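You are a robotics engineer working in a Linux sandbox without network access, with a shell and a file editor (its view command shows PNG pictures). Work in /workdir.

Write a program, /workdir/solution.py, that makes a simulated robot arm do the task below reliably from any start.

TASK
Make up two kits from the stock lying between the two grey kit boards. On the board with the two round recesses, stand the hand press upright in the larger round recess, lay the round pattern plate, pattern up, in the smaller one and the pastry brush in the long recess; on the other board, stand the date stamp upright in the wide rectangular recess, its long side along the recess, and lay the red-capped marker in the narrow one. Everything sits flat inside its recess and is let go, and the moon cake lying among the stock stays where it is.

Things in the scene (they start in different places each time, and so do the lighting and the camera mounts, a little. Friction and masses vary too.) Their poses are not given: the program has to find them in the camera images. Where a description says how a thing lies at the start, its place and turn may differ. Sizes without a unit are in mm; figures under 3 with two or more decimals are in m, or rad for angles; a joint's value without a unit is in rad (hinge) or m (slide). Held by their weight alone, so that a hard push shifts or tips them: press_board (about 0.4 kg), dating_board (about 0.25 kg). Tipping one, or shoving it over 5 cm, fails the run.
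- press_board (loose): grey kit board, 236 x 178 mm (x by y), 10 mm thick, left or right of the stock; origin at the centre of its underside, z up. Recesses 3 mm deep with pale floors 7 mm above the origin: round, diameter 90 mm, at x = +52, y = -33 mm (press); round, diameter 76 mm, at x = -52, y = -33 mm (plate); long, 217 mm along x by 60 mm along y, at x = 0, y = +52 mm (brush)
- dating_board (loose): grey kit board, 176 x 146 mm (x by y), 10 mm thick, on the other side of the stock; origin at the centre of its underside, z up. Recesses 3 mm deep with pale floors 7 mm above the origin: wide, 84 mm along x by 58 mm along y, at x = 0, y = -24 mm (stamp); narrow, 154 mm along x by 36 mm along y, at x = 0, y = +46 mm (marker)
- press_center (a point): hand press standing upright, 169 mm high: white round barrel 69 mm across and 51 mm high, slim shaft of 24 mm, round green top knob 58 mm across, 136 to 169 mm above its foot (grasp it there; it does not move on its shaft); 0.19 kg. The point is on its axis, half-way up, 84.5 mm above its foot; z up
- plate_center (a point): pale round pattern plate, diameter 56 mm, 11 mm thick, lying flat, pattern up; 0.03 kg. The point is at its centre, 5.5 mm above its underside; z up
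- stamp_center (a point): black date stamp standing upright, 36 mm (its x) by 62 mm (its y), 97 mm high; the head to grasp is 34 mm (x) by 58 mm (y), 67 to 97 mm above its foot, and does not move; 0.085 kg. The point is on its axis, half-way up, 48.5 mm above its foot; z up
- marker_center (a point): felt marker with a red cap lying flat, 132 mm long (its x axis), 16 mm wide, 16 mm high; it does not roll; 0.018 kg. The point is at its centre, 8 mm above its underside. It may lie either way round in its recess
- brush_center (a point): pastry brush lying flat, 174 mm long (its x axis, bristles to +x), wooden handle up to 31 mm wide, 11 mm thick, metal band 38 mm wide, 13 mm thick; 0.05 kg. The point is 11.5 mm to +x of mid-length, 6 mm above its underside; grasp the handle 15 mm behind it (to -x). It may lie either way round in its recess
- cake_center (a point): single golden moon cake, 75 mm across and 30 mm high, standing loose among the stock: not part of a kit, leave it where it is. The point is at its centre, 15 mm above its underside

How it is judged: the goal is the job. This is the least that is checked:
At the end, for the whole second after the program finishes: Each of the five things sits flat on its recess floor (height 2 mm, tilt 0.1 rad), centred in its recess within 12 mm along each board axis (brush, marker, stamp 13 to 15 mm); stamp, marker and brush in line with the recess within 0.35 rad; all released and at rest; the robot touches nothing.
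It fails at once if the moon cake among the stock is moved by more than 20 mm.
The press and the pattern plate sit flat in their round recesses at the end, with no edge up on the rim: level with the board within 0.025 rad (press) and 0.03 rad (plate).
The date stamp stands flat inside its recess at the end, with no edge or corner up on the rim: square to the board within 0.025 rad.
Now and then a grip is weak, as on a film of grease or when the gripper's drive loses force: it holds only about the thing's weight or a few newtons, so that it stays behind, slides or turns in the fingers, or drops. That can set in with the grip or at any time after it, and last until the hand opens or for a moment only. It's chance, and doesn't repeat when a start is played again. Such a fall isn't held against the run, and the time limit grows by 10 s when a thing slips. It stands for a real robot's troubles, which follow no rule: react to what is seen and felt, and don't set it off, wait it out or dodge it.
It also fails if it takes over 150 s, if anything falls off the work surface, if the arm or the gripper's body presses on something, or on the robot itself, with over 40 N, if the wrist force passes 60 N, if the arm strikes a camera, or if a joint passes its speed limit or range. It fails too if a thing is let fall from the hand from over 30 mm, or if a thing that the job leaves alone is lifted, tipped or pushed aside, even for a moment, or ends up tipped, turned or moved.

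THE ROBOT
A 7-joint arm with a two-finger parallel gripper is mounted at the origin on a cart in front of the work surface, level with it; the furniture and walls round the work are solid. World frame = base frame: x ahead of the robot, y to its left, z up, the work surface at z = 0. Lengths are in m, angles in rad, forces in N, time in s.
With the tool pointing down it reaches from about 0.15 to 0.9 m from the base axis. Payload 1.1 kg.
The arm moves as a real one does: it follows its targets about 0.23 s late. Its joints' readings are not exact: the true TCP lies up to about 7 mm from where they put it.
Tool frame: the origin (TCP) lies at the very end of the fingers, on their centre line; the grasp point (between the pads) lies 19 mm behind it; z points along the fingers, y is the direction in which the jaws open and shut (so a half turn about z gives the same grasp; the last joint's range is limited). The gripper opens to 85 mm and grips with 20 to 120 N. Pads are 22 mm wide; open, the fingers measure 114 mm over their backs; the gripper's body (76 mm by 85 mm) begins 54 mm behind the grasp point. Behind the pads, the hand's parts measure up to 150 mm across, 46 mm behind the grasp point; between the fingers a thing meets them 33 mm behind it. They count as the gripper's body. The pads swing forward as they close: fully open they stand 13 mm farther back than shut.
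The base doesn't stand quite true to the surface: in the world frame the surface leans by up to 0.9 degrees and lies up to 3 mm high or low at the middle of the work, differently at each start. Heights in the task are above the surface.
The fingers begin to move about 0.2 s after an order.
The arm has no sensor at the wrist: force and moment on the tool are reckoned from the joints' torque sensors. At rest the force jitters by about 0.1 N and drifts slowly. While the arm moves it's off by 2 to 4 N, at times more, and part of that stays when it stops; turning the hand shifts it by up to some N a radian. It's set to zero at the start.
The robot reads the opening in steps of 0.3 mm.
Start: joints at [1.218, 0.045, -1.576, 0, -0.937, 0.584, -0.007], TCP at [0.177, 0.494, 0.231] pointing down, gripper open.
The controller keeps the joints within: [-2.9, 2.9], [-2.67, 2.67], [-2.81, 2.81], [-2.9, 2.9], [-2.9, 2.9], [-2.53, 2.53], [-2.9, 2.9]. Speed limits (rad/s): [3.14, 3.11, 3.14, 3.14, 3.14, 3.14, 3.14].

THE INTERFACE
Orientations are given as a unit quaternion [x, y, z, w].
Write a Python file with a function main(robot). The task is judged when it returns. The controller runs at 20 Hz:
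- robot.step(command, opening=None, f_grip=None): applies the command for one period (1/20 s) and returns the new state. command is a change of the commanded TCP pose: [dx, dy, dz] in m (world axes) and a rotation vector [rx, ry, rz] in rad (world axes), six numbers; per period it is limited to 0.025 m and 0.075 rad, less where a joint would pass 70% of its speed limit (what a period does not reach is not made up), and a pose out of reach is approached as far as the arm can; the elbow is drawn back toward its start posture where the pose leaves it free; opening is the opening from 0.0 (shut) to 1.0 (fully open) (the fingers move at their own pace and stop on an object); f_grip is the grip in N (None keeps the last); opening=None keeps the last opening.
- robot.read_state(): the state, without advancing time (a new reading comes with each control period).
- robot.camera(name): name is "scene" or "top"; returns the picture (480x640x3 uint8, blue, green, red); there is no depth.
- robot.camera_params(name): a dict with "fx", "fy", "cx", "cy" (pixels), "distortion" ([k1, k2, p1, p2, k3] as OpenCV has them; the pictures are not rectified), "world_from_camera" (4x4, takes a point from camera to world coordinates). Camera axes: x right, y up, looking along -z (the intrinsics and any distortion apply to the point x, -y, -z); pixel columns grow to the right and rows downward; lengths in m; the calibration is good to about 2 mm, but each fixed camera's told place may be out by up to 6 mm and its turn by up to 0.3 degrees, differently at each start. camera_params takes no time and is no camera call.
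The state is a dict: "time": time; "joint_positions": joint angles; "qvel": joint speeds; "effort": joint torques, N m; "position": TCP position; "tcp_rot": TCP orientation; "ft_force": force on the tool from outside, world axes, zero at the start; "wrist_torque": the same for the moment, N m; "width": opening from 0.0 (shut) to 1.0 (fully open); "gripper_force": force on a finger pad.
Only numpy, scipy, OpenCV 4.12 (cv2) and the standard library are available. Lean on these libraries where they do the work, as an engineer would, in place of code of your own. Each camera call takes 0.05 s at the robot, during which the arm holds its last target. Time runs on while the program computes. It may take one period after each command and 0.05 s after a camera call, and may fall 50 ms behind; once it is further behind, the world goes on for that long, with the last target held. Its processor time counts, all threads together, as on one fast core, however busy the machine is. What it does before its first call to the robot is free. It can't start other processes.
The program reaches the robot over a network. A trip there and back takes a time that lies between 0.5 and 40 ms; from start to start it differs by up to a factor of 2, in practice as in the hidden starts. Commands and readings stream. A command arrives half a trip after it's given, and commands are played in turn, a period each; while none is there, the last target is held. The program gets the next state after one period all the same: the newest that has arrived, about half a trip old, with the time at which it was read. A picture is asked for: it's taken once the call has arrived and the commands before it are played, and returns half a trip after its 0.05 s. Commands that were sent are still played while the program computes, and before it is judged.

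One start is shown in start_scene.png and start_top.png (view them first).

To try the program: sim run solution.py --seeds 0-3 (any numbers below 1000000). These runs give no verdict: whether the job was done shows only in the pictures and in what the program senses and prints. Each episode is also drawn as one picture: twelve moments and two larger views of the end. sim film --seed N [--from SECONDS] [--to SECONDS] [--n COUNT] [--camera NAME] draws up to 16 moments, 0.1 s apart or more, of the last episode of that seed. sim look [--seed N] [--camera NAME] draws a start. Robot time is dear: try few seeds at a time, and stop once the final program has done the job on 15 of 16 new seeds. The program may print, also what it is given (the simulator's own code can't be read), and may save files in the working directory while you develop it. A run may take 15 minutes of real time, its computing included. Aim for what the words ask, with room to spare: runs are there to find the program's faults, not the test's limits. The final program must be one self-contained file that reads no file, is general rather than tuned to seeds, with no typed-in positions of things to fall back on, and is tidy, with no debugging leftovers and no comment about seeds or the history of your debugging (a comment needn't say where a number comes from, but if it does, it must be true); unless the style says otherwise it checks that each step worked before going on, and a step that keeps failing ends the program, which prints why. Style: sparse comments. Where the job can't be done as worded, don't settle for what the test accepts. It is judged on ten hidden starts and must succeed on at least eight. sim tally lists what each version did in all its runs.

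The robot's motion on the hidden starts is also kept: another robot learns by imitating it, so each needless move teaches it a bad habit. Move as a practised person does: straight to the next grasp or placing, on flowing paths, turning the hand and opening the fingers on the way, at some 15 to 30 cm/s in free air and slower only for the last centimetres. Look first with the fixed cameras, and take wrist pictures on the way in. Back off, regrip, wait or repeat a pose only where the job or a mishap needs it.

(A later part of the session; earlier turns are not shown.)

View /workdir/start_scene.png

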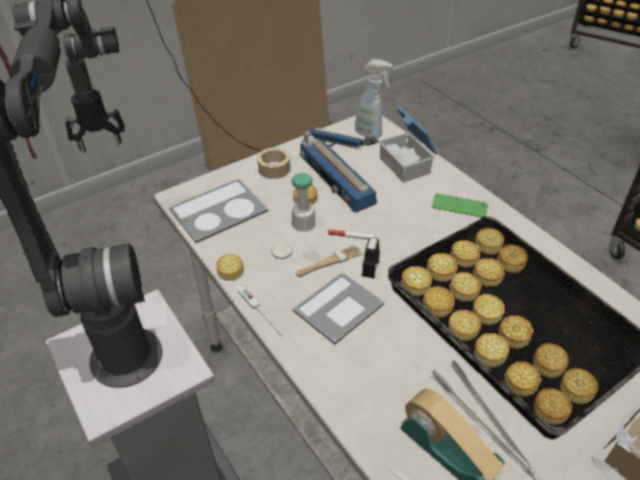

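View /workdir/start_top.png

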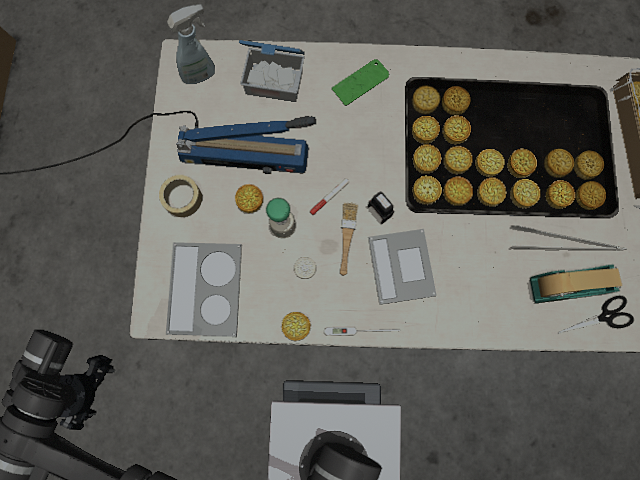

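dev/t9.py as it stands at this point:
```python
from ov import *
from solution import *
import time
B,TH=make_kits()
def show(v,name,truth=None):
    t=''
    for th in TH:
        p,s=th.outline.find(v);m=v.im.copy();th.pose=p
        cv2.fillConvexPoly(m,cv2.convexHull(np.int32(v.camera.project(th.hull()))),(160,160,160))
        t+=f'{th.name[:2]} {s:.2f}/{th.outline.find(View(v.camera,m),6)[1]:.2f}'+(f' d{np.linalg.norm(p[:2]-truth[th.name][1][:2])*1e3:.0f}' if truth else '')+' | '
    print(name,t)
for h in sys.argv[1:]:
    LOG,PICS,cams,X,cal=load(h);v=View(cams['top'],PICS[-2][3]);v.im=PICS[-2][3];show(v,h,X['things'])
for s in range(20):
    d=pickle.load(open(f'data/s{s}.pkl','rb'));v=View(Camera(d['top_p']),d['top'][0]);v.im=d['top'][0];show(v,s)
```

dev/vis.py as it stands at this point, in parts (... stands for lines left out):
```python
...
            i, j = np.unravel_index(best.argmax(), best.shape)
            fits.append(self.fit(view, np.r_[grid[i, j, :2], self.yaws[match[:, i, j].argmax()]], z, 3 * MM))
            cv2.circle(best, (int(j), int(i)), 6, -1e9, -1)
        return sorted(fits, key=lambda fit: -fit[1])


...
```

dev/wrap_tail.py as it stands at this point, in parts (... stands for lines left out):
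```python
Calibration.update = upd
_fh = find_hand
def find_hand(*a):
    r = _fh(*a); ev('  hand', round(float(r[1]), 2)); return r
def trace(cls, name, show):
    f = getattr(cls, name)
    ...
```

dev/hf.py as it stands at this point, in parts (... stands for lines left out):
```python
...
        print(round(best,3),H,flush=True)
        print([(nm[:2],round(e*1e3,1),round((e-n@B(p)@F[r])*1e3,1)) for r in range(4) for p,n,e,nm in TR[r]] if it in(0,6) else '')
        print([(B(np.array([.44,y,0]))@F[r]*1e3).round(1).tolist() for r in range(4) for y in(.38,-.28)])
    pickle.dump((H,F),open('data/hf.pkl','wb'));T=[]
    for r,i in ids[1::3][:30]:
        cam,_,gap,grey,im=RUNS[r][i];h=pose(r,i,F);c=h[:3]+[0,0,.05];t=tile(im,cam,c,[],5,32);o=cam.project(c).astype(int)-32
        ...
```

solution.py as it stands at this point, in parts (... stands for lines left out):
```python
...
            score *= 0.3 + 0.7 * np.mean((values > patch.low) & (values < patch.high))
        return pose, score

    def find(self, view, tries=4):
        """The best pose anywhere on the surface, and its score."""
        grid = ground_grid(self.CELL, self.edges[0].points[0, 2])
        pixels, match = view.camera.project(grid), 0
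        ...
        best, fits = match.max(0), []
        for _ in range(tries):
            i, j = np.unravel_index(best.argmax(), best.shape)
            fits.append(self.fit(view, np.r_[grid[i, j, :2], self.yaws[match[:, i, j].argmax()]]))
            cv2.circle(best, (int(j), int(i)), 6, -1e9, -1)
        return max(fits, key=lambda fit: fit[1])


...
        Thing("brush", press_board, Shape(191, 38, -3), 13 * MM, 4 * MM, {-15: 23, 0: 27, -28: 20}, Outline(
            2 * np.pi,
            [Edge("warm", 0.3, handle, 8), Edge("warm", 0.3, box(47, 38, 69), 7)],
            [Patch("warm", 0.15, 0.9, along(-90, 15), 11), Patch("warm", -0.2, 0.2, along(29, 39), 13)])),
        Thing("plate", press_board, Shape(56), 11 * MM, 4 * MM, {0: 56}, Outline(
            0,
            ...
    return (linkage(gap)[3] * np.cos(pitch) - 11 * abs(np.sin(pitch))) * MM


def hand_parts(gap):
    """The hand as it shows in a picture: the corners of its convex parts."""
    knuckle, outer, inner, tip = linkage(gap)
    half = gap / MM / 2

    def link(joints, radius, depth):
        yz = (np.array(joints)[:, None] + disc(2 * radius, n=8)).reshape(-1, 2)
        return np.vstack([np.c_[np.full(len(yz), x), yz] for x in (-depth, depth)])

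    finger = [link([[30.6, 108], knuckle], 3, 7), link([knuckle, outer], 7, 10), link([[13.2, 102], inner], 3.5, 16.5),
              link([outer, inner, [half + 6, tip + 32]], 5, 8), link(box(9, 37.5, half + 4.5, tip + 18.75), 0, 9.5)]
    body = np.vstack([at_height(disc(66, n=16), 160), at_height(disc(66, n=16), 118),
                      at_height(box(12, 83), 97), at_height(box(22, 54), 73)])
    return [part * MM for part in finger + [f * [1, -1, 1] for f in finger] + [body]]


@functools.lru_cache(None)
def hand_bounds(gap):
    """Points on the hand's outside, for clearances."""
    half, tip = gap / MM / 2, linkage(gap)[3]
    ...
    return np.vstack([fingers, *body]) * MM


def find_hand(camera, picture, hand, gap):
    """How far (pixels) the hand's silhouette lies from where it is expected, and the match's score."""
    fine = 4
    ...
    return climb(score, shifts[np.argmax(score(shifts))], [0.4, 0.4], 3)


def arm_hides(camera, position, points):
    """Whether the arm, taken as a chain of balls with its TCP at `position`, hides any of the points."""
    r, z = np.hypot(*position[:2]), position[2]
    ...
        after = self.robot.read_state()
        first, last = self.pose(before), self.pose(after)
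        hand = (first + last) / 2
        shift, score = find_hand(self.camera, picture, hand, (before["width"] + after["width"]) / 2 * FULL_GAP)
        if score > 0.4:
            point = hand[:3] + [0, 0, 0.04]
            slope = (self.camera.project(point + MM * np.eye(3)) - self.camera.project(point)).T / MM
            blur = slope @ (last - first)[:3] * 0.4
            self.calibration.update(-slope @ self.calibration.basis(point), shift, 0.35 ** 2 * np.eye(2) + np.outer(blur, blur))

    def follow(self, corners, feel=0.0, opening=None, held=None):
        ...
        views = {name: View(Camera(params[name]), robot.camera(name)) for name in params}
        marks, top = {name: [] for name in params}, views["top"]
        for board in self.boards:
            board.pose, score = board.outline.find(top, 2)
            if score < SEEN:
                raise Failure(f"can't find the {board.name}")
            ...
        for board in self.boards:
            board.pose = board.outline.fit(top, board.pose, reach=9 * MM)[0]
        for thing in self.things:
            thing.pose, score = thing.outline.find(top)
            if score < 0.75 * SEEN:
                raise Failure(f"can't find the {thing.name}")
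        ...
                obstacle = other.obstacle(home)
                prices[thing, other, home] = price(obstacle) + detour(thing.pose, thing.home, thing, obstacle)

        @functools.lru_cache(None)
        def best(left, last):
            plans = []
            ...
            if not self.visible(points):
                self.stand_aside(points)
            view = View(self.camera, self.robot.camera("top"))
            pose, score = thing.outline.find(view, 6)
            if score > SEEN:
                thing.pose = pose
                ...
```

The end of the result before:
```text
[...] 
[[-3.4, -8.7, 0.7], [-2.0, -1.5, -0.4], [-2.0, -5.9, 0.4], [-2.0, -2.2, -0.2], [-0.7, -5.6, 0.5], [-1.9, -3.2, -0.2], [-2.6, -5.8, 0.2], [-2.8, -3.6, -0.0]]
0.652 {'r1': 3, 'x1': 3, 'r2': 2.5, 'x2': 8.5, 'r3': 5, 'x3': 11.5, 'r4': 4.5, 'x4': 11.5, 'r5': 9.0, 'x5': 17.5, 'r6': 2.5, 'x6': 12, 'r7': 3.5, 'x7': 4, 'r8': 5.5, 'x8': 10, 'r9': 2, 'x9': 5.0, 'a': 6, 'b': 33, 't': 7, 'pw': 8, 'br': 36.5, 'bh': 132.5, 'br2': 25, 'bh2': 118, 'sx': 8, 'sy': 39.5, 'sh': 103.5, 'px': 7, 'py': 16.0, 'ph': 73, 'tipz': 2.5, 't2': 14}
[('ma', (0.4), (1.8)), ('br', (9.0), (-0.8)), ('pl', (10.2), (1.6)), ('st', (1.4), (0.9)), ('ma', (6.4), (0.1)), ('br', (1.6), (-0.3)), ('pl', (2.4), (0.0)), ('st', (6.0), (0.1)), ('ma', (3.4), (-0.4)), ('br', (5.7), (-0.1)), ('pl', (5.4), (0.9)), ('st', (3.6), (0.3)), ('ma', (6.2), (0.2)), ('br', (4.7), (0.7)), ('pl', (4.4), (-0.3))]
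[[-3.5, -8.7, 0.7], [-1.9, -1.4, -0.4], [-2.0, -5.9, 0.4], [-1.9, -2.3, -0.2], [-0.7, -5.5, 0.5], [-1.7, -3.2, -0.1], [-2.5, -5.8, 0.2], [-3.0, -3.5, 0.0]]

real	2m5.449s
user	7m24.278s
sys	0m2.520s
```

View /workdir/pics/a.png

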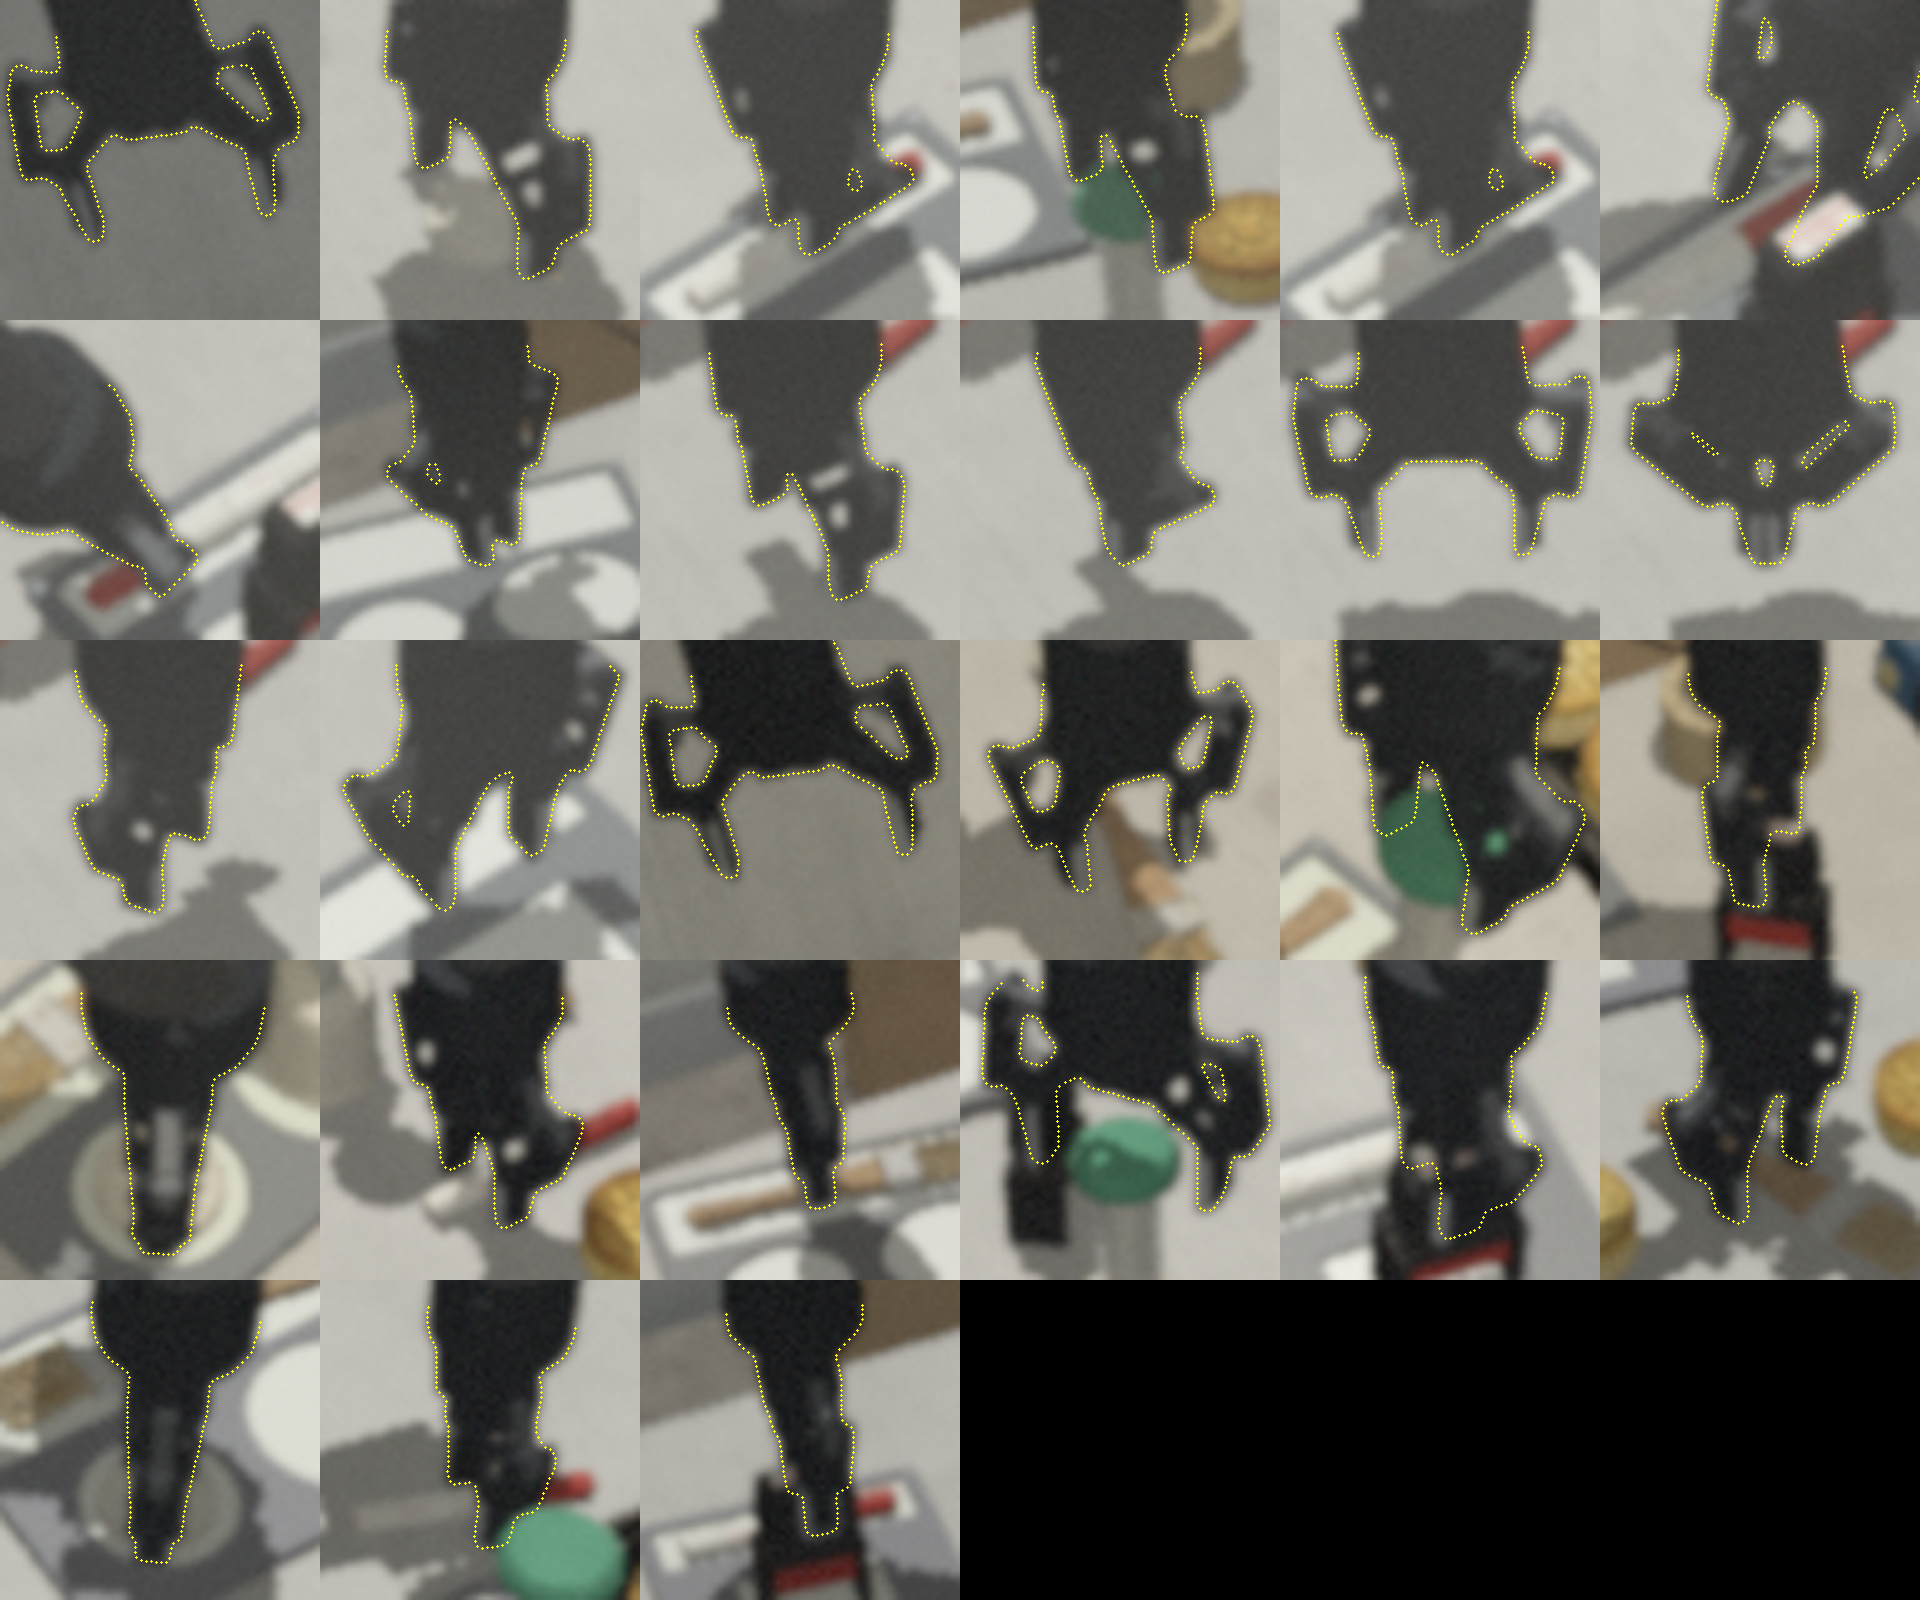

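```bash
cd /workdir; python3 - <<'E'
s=open('solution.py').read()
a=s.index('def hand_parts');b=s.index('@functools.lru_cache(None)\ndef hand_bounds')
s=s[:a]+'''def hand_parts(gap):
    """The corners of the hand's convex parts, sized to match its silhouette in the scene camera."""
    knuckle, outer, inner, tip = linkage(gap)
    half = gap / MM / 2

    def link(*joints):
        return np.vstack([np.c_[np.full(9, x), disc(2 * radius, *at, n=8)] for at, radius, depth in joints for x in (-depth, depth)])

    pad = [[x, half + y, tip + z] for x in (-8, 8) for y, z in ((0, 2.5), (7, 2.5), (14, 38), (0, 38))]
    finger = [link(([30.6, 108], 3, 3), (knuckle, 2.5, 8.5)), link((knuckle, 5, 11.5), (outer, 4.5, 11.5)),
              link(([13.2, 102], 9, 17.5), (inner, 2.5, 12)),
              link((outer, 3.5, 4), (inner, 5.5, 10), ([half + 6, tip + 33], 2, 5)), np.array(pad)]
    drum = np.vstack([at_height(disc(across, n=16), z) for across, z in ((73, 160), (73, 132.5), (50, 118))])
    palm = np.vstack([at_height(box(x, y), z) for x, y, z in ((16, 72, 135), (16, 79, 103.5), (14, 32, 73))])
    return [part * MM for part in finger + [f * [1, -1, 1] for f in finger] + [drum, palm]]


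'''+s[b:]
a=s.index('def find_hand');b=s.index('def arm_hides')
s=s[:a]+'''def hand_silhouette(camera, hand, gap):
    """Pixels round the hand's expected silhouette, up to the wrist, and their outward normals."""
    fine = 4
    parts = [camera.project(carried(part, hand[None])[0]) for part in hand_parts(gap)]
    corner = np.floor(np.vstack(parts).min(0)) - 4
    mask = np.zeros(((np.vstack(parts).max(0) - corner + 4) * fine).astype(int)[::-1], np.uint8)
    for part in parts:
        cv2.fillConvexPoly(mask, cv2.convexHull(np.int32((part - corner) * fine * 16)), 255, cv2.LINE_8, 4)
    soft = cv2.GaussianBlur(np.float32(mask), (0, 0), 3)
    u, v = np.vstack(cv2.findContours(np.uint8(soft > 127), cv2.RETR_LIST, cv2.CHAIN_APPROX_NONE)[0])[::3, 0].T
    out = -np.c_[cv2.Sobel(soft, -1, 1, 0)[v, u], cv2.Sobel(soft, -1, 0, 1)[v, u]]
    out /= np.linalg.norm(out, axis=1, keepdims=True) + 1e-6
    rim = np.c_[u, v] / fine + corner
    tip, neck = camera.project(carried(np.array([[0, 0, 0], [0, 0, 0.14]]), hand[None])[0])
    low = (rim - neck) @ (tip - neck) > 0
    return rim[low], out[low]


def find_hand(camera, picture, hand, gap):
    """How far (pixels) the hand lies from where it is expected, that shift's covariance, and the share that matched."""
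    rim, out = hand_silhouette(camera, hand, gap)
    grey = np.float32(cv2.cvtColor(picture, cv2.COLOR_BGR2GRAY))
    shifts = np.array(list(itertools.product(range(-8, 9), repeat=2)))
    scores = edge_score(sample(grey, np.vstack([rim - out, rim + out]) + shifts[:, None]), -30).mean(-1)
    shift = shifts[np.argmax(scores - 0.001 * (shifts ** 2).sum(1))]
    across = np.arange(-2.5, 2.6, 0.25)
    for _ in range(4):
        probes = (rim + shift)[:, None] + across[:, None] * out[:, None]
        step = sample(grey, probes + 0.75 * out[:, None]) - sample(grey, probes - 0.75 * out[:, None])
        peak = step.max(1)
        near_peak = np.exp((step - peak[:, None]) / (0.08 * np.maximum(peak, 1)[:, None]))
        miss = near_peak @ across / near_peak.sum(1)
        weight = np.clip((peak - 6) / 20, 0, 1) / (1 + (miss / 0.7) ** 2) ** 2
        inverse = np.linalg.inv(out.T @ (out * weight[:, None]) + 0.1 * np.eye(2))
        shift = shift + inverse @ out.T @ (weight * miss)
    return shift, 2.0 * inverse + 0.2 ** 2 * np.eye(2), weight.mean()


'''+s[b:]
s=s.replace('''        shift, score = find_hand(self.camera, picture, hand, (before["width"] + after["width"]) / 2 * FULL_GAP)
        if score > 0.4:''','''        shift, noise, share = find_hand(self.camera, picture, hand, (before["width"] + after["width"]) / 2 * FULL_GAP)
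        if share > 0.35:''').replace("shift, 0.35 ** 2 * np.eye(2) + np.outer(blur, blur))","shift, noise + np.outer(blur, blur))")
s=s.replace('''    def find(self, view, tries=4):
        """The best pose anywhere on the surface, and its score."""''','''    def find(self, view, tries=4):
        """The likeliest poses anywhere on the surface with their scores, best first."""''')
s=s.replace('''            fits.append(self.fit(view, np.r_[grid[i, j, :2], self.yaws[match[:, i, j].argmax()]]))''','''            start = np.r_[grid[i, j, :2], self.yaws[match[:, i, j].argmax()]]
            fits.append(self.fit(view, start, reach=3 * MM if self.yaw_step else 15 * MM))''')
s=s.replace("        return max(fits, key=lambda fit: fit[1])","        return sorted(fits, key=lambda fit: -fit[1])")
s=s.replace("board.outline.find(top, 2)","board.outline.find(top, 2)[0]").replace("thing.outline.find(top)","thing.outline.find(top)[0]").replace("thing.outline.find(view, 6)","thing.outline.find(view, 6)[0]")
s=s.replace('''Patch("warm", -0.2, 0.2, along(29, 39), 13)])),''','''Patch("warm", -0.2, 0.2, along(29, 39), 13),
             Patch("red", -0.15, 0.12, np.vstack([along(-90, 0) + [0, y] for y in (-19, 19)]), 0)])),''')
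open('solution.py','w').write(s)
s=open('dev/t9.py').read().replace("find(v);","find(v)[0];").replace(",6)[1]",",6)[0][1]");open('dev/t9.py','w').write(s)
s=open('dev/wrap_tail.py').read().replace("float(r[1])","float(r[2])");open('dev/wrap_tail.py','w').write(s)
E
cat > dev/t10.py <<'E'
from hf import *
import solution as S
H,F=pickle.load(open('data/hf.pkl','rb'))
for r,h in enumerate(('old0','old559d4f','old4eafb0','olda80f52')):
    LOG,PICS,cams,X,cal=load(h);print(h)
    for n,a,b,im in PICS[2:-2]:
        P=[]
        for st in(a,b):
            p=cal.to_table(st['position']);R=cal.lean.T@Rotation.from_quat(st['tcp_rot']).as_matrix()
            P.append(np.r_[p+B(p)@F[r],np.arctan2(R[1,0],R[0,0]),-np.arcsin(R[2,0])])
        hand=(P[0]+P[1])/2
        sh,cov,sc=S.find_hand(cams[n],im,hand,(a['width']+b['width'])*.0425)
        if n=='scene' or sc>.3: print(' ',n[:3],f"{a['time']:5.1f}",hand,sh,np.sqrt(np.diag(cov)),round(sc,2),cams[n].project(P[1][:3])-cams[n].project(P[0][:3]))
E
export OMP_NUM_THREADS=1 OPENBLAS_NUM_THREADS=1; python3 dev/t9.py olda80f52 old4eafb0 old559d4f old0; python3 dev/t10.py
```

```text
olda80f52 ma 0.48/0.10 d6 | br 0.61/0.10 d4 | pl 0.47/0.10 d5 | st 0.60/0.27 d14 | pr 0.62/0.20 d2 | 
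old4eafb0 ma 0.69/0.10 d4 | br 0.55/0.14 d5 | pl 0.51/0.13 d4 | st 0.53/0.40 d8 | pr 0.64/0.20 d5 | 
old559d4f ma 0.66/0.11 d4 | br 0.64/0.15 d3 | pl 0.55/0.15 d3 | st 0.54/0.25 d4 | pr 0.64/0.20 d7 | 
old0 ma 0.61/0.10 d6 | br 0.55/0.14 d8 | pl 0.52/0.15 d6 | st 0.55/0.25 d5 | pr 0.64/0.20 d4 | 
0 ma 0.64/0.10 | br 0.62/0.10 | pl 0.63/0.16 | st 0.65/0.23 | pr 0.62/0.20 | 
1 ma 0.60/0.11 | br 0.63/0.10 | pl 0.63/0.16 | st 0.57/0.23 | pr 0.61/0.20 | 
2 ma 0.66/0.10 | br 0.62/0.19 | pl 0.64/0.12 | st 0.64/0.28 | pr 0.61/0.20 | 
3 ma 0.63/0.11 | br 0.62/0.10 | pl 0.65/0.15 | st 0.55/0.24 | pr 0.61/0.20 | 
4 ma 0.64/0.10 | br 0.62/0.24 | pl 0.53/0.21 | st 0.58/0.27 | pr 0.62/0.22 | 
5 ma 0.63/0.10 | br 0.63/0.28 | pl 0.63/0.16 | st 0.58/0.28 | pr 0.62/0.20 | 
6 ma 0.58/0.09 | br 0.58/0.18 | pl 0.62/0.20 | st 0.50/0.26 | pr 0.53/0.15 | 
7 ma 0.64/0.12 | br 0.63/0.19 | pl 0.72/0.16 | st 0.53/0.29 | pr 0.63/0.20 | 
8 ma 0.66/0.10 | br 0.63/0.18 | pl 0.67/0.17 | st 0.57/0.28 | pr 0.62/0.19 | 
9 ma 0.60/0.11 | br 0.62/0.09 | pl 0.62/0.25 | st 0.60/0.26 | pr 0.61/0.19 | 
10 ma 0.57/0.08 | br 0.59/0.18 | pl 0.54/0.18 | st 0.50/0.25 | pr 0.56/0.16 | 
11 ma 0.35/0.10 | br 0.62/0.19 | pl 0.56/0.21 | st 0.66/0.25 | pr 0.61/0.18 | 
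12 ma 0.59/0.11 | br 0.62/0.09 | pl 0.68/0.13 | st 0.53/0.25 | pr 0.66/0.21 | 
13 ma 0.60/0.09 | br 0.38/0.09 | pl 0.61/0.13 | st 0.54/0.22 | pr 0.55/0.15 | 
14 ma 0.62/0.09 | br 0.61/0.11 | pl 0.66/0.14 | st 0.54/0.24 | pr 0.64/0.18 | 
15 ma 0.54/0.08 | br 0.57/0.25 | pl 0.62/0.18 | st 0.49/0.25 | pr 0.49/0.12 | 
16 ma 0.64/0.10 | br 0.63/0.18 | pl 0.66/0.17 | st 0.53/0.26 | pr 0.62/0.20 | 
17 ma 0.61/0.10 | br 0.57/0.26 | pl 0.61/0.19 | st 0.51/0.22 | pr 0.52/0.16 | 
18 ma 0.65/0.10 | br 0.52/0.10 | pl 0.68/0.18 | st 0.62/0.24 | pr 0.62/0.18 | 
19 ma 0.60/0.08 | br 0.59/0.17 | pl 0.61/0.16 | st 0.50/0.26 | pr 0.60/0.14 | 
old0
  sce   0.5 [0.18 0.49 0.22 1.23 0.01] [-0.05 -0.18] [0.24 0.26] 0.62 [ 0. -0.]
  sce   4.7 [ 0.51 -0.04  0.02  0.26 -0.  ] [ 0.02 -0.26] [0.24 0.32] 0.73 [0.05 1.02]
  sce   6.0 [ 0.51 -0.04  0.    0.26  0.  ] [-0.03  0.11] [0.25 0.32] 0.7 [ 0.15 -0.3 ]
  sce   9.1 [ 0.42 -0.26  0.01  0.09 -0.  ] [0.25 0.14] [0.27 0.33] 0.61 [-0.  0.]
  top   9.2 [ 0.42 -0.26  0.01  0.09 -0.  ] [-0.28  0.19] [0.42 0.34] 0.43 [-0.  0.]
  sce  11.1 [ 0.55 -0.14  0.    0.   -0.  ] [0.24 0.23] [0.24 0.33] 0.75 [-0.19  0.11]
  top  11.6 [ 0.55 -0.14  0.    0.   -0.  ] [-0.11  0.55] [0.39 0.38] 0.37 [-0.  0.]
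  sce  14.5 [ 0.38  0.36  0.03 -0.    0.  ] [-0.   -0.44] [0.26 0.38] 0.74 [0.18 0.73]
  sce  15.6 [ 0.38  0.37  0.01 -0.   -0.  ] [ 0.05 -0.43] [0.27 0.41] 0.69 [0. 0.]
  top  15.7 [ 0.38  0.37  0.01 -0.   -0.  ] [ 0.11 -0.04] [0.44 0.3 ] 0.53 [-0. -0.]
  sce  20.3 [ 0.41 -0.26  0.01  0.17  0.  ] [0.16 0.61] [0.25 0.37] 0.58 [ 0.27 -0.27]
  top  20.7 [ 0.42 -0.27  0.01  0.17 -0.  ] [-0.6   0.15] [0.46 0.32] 0.46 [-0.01  0.01]
  sce  22.4 [ 0.42 -0.26  0.01  0.09 -0.  ] [0.37 0.38] [0.27 0.33] 0.58 [-0.  0.]
  top  22.5 [ 0.42 -0.26  0.01  0.09 -0.  ] [-0.43  0.17] [0.41 0.32] 0.47 [ 0. -0.]
  sce  25.3 [ 0.66  0.06  0.01 -1.52 -0.  ] [-0.16  0.03] [0.26 0.33] 0.55 [0.04 0.12]
  sce  29.1 [ 0.47  0.43  0.01 -0.2  -0.  ] [-0.18 -0.34] [0.27 0.43] 0.69 [-0.  0.]
  top  29.1 [ 0.47  0.43  0.01 -0.2  -0.  ] [-0.28  0.06] [0.39 0.31] 0.57 [-0. -0.]
  sce  31.6 [ 0.49  0.13  0.14  0.   -0.  ] [ 0.12 -0.09] [0.25 0.37] 0.64 [0.07 0.26]
  sce  34.3 [ 0.49  0.34  0.14 -0.   -0.  ] [0.21 0.03] [0.28 0.47] 0.47 [-0.  0.]
  top  34.3 [ 0.49  0.34  0.14 -0.   -0.  ] [-0.09  0.33] [0.33 0.3 ] 0.59 [ 0. -0.]
  sce  38.9 [ 0.42 -0.26  0.01  0.14  0.  ] [0.21 0.68] [0.26 0.37] 0.59 [ 0.12 -0.2 ]
  top  39.3 [ 0.42 -0.27  0.01  0.14 -0.  ] [-0.34  0.33] [0.44 0.32] 0.45 [ 0.01 -0.01]
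  sce  41.0 [ 0.42 -0.26  0.01  0.09 -0.  ] [0.3  0.46] [0.26 0.33] 0.63 [0. 0.]
  top  41.1 [ 0.42 -0.26  0.01  0.09 -0.  ] [-0.42  0.22] [0.42 0.33] 0.43 [-0.  0.]
  sce  43.5 [0.45 0.05 0.07 0.1  0.  ] [ 0.06 -0.16] [0.25 0.39] 0.6 [0.05 0.19]
  sce  46.9 [ 0.42 -0.33  0.08  0.09 -0.  ] [0.56 1.  ] [0.26 0.39] 0.47 [ 0. -0.]
  sce  50.0 [ 0.45 -0.26  0.01  0.15  0.45] [0.42 0.49] [0.25 0.36] 0.44 [-0.11 -0.17]
  sce  52.1 [ 0.45 -0.26  0.02  0.09  0.45] [0.39 0.23] [0.26 0.35] 0.44 [0. 0.]
  top  53.8 [ 0.52 -0.39  0.05  0.09  0.  ] [0.1  0.23] [0.34 0.3 ] 0.64 [ 0.38 -0.1 ]
  top  54.6 [ 0.49 -0.43  0.05  0.09 -0.  ] [0.24 0.06] [0.36 0.31] 0.54 [0.37 0.27]
  sce  57.4 [ 0.45 -0.26  0.01  0.13  0.45] [0.41 0.34] [0.25 0.35] 0.43 [-0.08 -0.18]
  sce  62.0 [ 0.39 -0.26  0.02 -3.05  0.45] [ 0.32 -0.45] [0.32 0.32] 0.69 [ 0.02 -0.  ]
  top  63.4 [ 0.37 -0.33  0.09 -3.05  0.02] [-0.09  0.63] [0.46 0.3 ] 0.46 [ 0.68 -0.12]
old559d4f
  sce   0.6 [0.18 0.49 0.23 1.23 0.  ] [-0.05 -0.15] [0.24 0.26] 0.67 [-0. -0.]
  sce   3.8 [ 0.44  0.05  0.02  1.4  -0.  ] [-0.12 -0.3 ] [0.24 0.27] 0.66 [0.82 0.99]
  sce   5.3 [ 0.45  0.04  0.    1.4  -0.  ] [-0.1   0.03] [0.24 0.27] 0.66 [ 0.23 -0.42]
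  top   9.0 [ 0.52 -0.17  0.06  1.38 -0.  ] [-0.79  0.44] [0.37 0.43] 0.33 [0.57 0.11]
  sce  12.0 [ 0.44  0.04  0.    1.4  -0.  ] [-0.04 -0.02] [0.24 0.27] 0.65 [ 0.13 -0.32]
  sce  14.4 [ 0.45 -0.28  0.03  0.19  0.  ] [-0.01 -0.37] [0.25 0.31] 0.62 [0.56 1.64]
  sce  15.6 [ 0.45 -0.28  0.01  0.18 -0.  ] [ 0.08 -0.08] [0.26 0.31] 0.62 [-0. -0.]
  top  15.6 [ 0.45 -0.28  0.01  0.18 -0.  ] [-0.56  0.32] [0.41 0.33] 0.46 [0. 0.]
  sce  18.6 [ 0.66  0.09  0.13 -0.   -0.  ] [-0.16 -0.09] [0.26 0.36] 0.49 [0.   0.18]
  sce  22.6 [ 0.51 -0.36  0.14  0.   -0.  ] [0.14 0.45] [0.25 0.35] 0.52 [0. 0.]
  top  22.6 [ 0.51 -0.36  0.14  0.   -0.  ] [-0.68  0.29] [0.37 0.3 ] 0.5 [-0. -0.]
  sce  25.4 [ 0.65 -0.03  0.01  1.07 -0.  ] [-0.16  0.05] [0.24 0.26] 0.68 [-0.07  0.14]
  top  25.9 [ 0.65 -0.03  0.01  1.07 -0.  ] [-1.2   0.47] [0.39 0.44] 0.36 [ 0. -0.]
  sce  29.5 [ 0.44  0.43  0.01 -0.03 -0.  ] [ 0.26 -0.24] [0.27 0.4 ] 0.73 [ 0. -0.]
  top  29.6 [ 0.44  0.43  0.01 -0.03 -0.  ] [0.53 0.08] [0.37 0.29] 0.62 [-0.  0.]
  sce  31.8 [ 0.57  0.23  0.07 -0.8  -0.  ] [-0.14 -0.06] [0.28 0.52] 0.44 [0.09 0.18]
  sce  34.6 [ 0.44  0.35  0.08 -0.03 -0.  ] [ 0.17 -0.25] [0.28 0.52] 0.55 [ 0. -0.]
  top  34.7 [ 0.44  0.35  0.08 -0.03 -0.  ] [0.37 0.18] [0.37 0.33] 0.47 [0. 0.]
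  sce  36.7 [ 0.49  0.19  0.   -0.63 -0.  ] [ 0.11 -0.15] [0.25 0.4 ] 0.76 [0.09 0.2 ]
  sce  40.9 [ 0.4  -0.38  0.01 -0.63 -0.  ] [0.21 0.27] [0.26 0.39] 0.65 [-0.  0.]
  top  41.0 [ 0.4  -0.38  0.01 -0.63 -0.  ] [-0.07 -0.01] [0.34 0.31] 0.57 [0. 0.]
  top  42.3 [ 0.38 -0.46  0.04 -0.63 -0.  ] [0.09 0.08] [0.35 0.3 ] 0.54 [0.55 0.1 ]
  top  43.1 [ 0.35 -0.49  0.04 -0.63 -0.  ] [ 0.15 -0.14] [0.34 0.28] 0.63 [0.41 0.52]
  top  44.0 [ 0.33 -0.56  0.04 -0.63 -0.  ] [ 0.27 -0.12] [0.34 0.28] 0.6 [0.51 0.09]
  top  44.2 [ 0.33 -0.56  0.04 -0.63 -0.  ] [ 0.34 -0.11] [0.34 0.28] 0.63 [0.18 0.02]
old4eafb0
  sce   0.5 [0.18 0.49 0.23 1.23 0.01] [-0.06 -0.1 ] [0.24 0.27] 0.56 [-0. -0.]
  sce   4.9 [ 0.49 -0.07  0.02  0.05 -0.  ] [-0.11 -0.56] [0.25 0.34] 0.72 [0.04 1.07]
  sce   6.3 [ 0.49 -0.08  0.    0.05  0.  ] [-0.01  0.08] [0.26 0.36] 0.59 [-0.21 -0.21]
  sce   9.3 [ 0.41 -0.26  0.01 -0.17 -0.  ] [-0.21 -0.05] [0.26 0.35] 0.71 [ 0. -0.]
  top   9.3 [ 0.41 -0.26  0.01 -0.17 -0.  ] [-0.69  0.24] [0.4  0.33] 0.51 [-0.  0.]
  sce  12.2 [ 0.62  0.09  0.01  1.23 -0.  ] [-0.08  0.12] [0.24 0.28] 0.6 [-0.05  0.14]
  sce  15.1 [ 0.43  0.45  0.03 -0.17 -0.  ] [-0.5  -0.67] [0.26 0.41] 0.76 [0.15 0.69]
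  sce  16.2 [ 0.43  0.45  0.01 -0.17 -0.  ] [-0.5  -0.45] [0.26 0.41] 0.78 [-0. -0.]
  top  16.2 [ 0.43  0.45  0.01 -0.17 -0.  ] [0.09 0.54] [0.36 0.31] 0.59 [-0.  0.]
  sce  18.5 [ 0.61  0.23  0.    0.63 -0.  ] [-0.15 -0.13] [0.24 0.28] 0.65 [-0.02  0.21]
  top  18.9 [ 0.61  0.23  0.    0.63 -0.  ] [1.04 0.3 ] [0.34 0.38] 0.41 [ 0. -0.]
  sce  20.8 [ 0.38  0.37  0.03  0.63 -0.  ] [-0.15 -0.61] [0.25 0.32] 0.66 [-0.13  1.06]
  sce  21.7 [ 0.38  0.37  0.01  0.63 -0.  ] [-0.13 -0.14] [0.25 0.36] 0.55 [ 0. -0.]
  top  21.7 [ 0.38  0.37  0.01  0.63 -0.  ] [0.13 0.28] [0.33 0.31] 0.67 [-0. -0.]
  sce  24.3 [0.46 0.05 0.13 0.63 0.  ] [0.05 0.09] [0.24 0.28] 0.6 [0.09 0.26]
  sce  27.8 [ 0.48  0.35  0.14  0.63 -0.  ] [-0.05  0.15] [0.25 0.34] 0.49 [-0.01 -0.  ]
  top  27.8 [ 0.48  0.35  0.14  0.63 -0.  ] [ 0.42 -0.01] [0.31 0.31] 0.54 [-0.01  0.01]
  sce  29.9 [ 0.48  0.19  0.07  0.89 -0.  ] [-0.08 -0.08] [0.24 0.28] 0.56 [0.05 0.22]
  sce  33.8 [ 0.43 -0.33  0.08 -0.17 -0.  ] [0.15 0.49] [0.26 0.43] 0.52 [ 0. -0.]
  top  33.8 [ 0.43 -0.33  0.08 -0.17 -0.  ] [-0.18  0.02] [0.41 0.35] 0.42 [-0. -0.]
  top  36.0 [ 0.35 -0.43  0.13 -0.17 -0.  ] [-1.05 -0.35] [0.35 0.28] 0.63 [0.33 0.33]
olda80f52
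  sce   0.6 [0.18 0.48 0.23 1.23 0.  ] [0.02 0.02] [0.24 0.26] 0.63 [-0. -0.]
  sce   3.7 [0.44 0.09 0.02 2.   0.  ] [-0.45 -0.53] [0.25 0.33] 0.64 [0.61 0.79]
  sce   5.5 [ 0.44  0.09  0.    2.   -0.  ] [-0.22 -0.01] [0.26 0.35] 0.58 [-0.13 -0.19]
  sce   8.3 [ 0.52 -0.17  0.03  0.04  0.  ] [-0.21 -0.44] [0.27 0.33] 0.61 [0.39 1.1 ]
  sce   9.2 [ 0.52 -0.17  0.01  0.03 -0.  ] [-0.02 -0.07] [0.27 0.33] 0.62 [0. 0.]
  top   9.3 [ 0.52 -0.17  0.01  0.03 -0.  ] [-0.11  0.34] [0.42 0.38] 0.39 [-0. -0.]
  sce  11.1 [ 0.52 -0.07  0.   -0.63  0.  ] [-0.09 -0.25] [0.25 0.39] 0.71 [0.01 0.2 ]
  sce  14.0 [ 0.46 -0.26  0.01 -0.63 -0.  ] [-0.14 -0.08] [0.26 0.4 ] 0.64 [0. 0.]
  top  14.1 [ 0.46 -0.26  0.01 -0.63 -0.  ] [-0.55  0.24] [0.36 0.41] 0.39 [-0. -0.]
  sce  16.7 [ 0.63  0.01  0.13 -0.63 -0.  ] [-0.01 -0.81] [0.27 0.41] 0.55 [0.01 0.16]
  sce  19.9 [ 0.57 -0.26  0.14 -0.63 -0.  ] [-0.15 -0.13] [0.26 0.36] 0.6 [0. 0.]
  top  20.0 [ 0.57 -0.26  0.14 -0.63 -0.  ] [0.28 0.52] [0.39 0.38] 0.31 [-0. -0.]
  sce  22.3 [ 0.65 -0.09  0.01 -0.29 -0.  ] [ 0.02 -0.16] [0.27 0.38] 0.58 [0.   0.14]
  top  22.7 [ 0.65 -0.09  0.   -0.29 -0.  ] [0.75 0.22] [0.38 0.33] 0.4 [-0. -0.]
  sce  26.6 [ 0.42  0.37  0.01 -0.13 -0.  ] [ 0.08 -0.34] [0.27 0.43] 0.69 [0. 0.]
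  top  26.7 [ 0.42  0.37  0.01 -0.13 -0.  ] [ 0.49 -0.28] [0.36 0.3 ] 0.65 [-0. -0.]
  sce  29.2 [ 0.63  0.15  0.07 -0.91 -0.  ] [-0.21 -0.88] [0.31 0.59] 0.3 [0.05 0.15]
  top  29.6 [ 0.63  0.15  0.07 -0.91 -0.  ] [0.54 0.12] [0.36 0.43] 0.37 [0. 0.]
  sce  32.2 [ 0.41  0.3   0.07 -0.13 -0.  ] [ 0.01 -0.37] [0.27 0.52] 0.61 [-0.01 -0.  ]
  top  32.3 [ 0.41  0.3   0.07 -0.13 -0.  ] [ 0.35 -0.19] [0.37 0.33] 0.46 [ 0.   -0.01]
  sce  35.3 [ 0.45  0.36  0.01 -0.13  0.45] [-0.13 -0.26] [0.31 0.41] 0.49 [-0.08 -0.16]
  sce  37.5 [ 0.45  0.37  0.02 -0.13  0.45] [-0.25 -0.13] [0.3  0.41] 0.53 [-0.  0.]
  top  38.9 [ 0.45  0.46  0.05 -0.13  0.01] [ 0.45 -0.35] [0.35 0.29] 0.65 [-0.41 -0.11]
  top  39.0 [ 0.45  0.46  0.05 -0.13  0.  ] [ 0.4  -0.38] [0.35 0.29] 0.68 [-0.19 -0.09]
  top  39.1 [ 0.45  0.46  0.05 -0.13  0.  ] [ 0.3  -0.38] [0.35 0.29] 0.69 [-0.07 -0.05]
  top  39.1 [ 0.45  0.46  0.05 -0.13  0.  ] [ 0.29 -0.41] [0.35 0.29] 0.66 [-0.04 -0.03]
```

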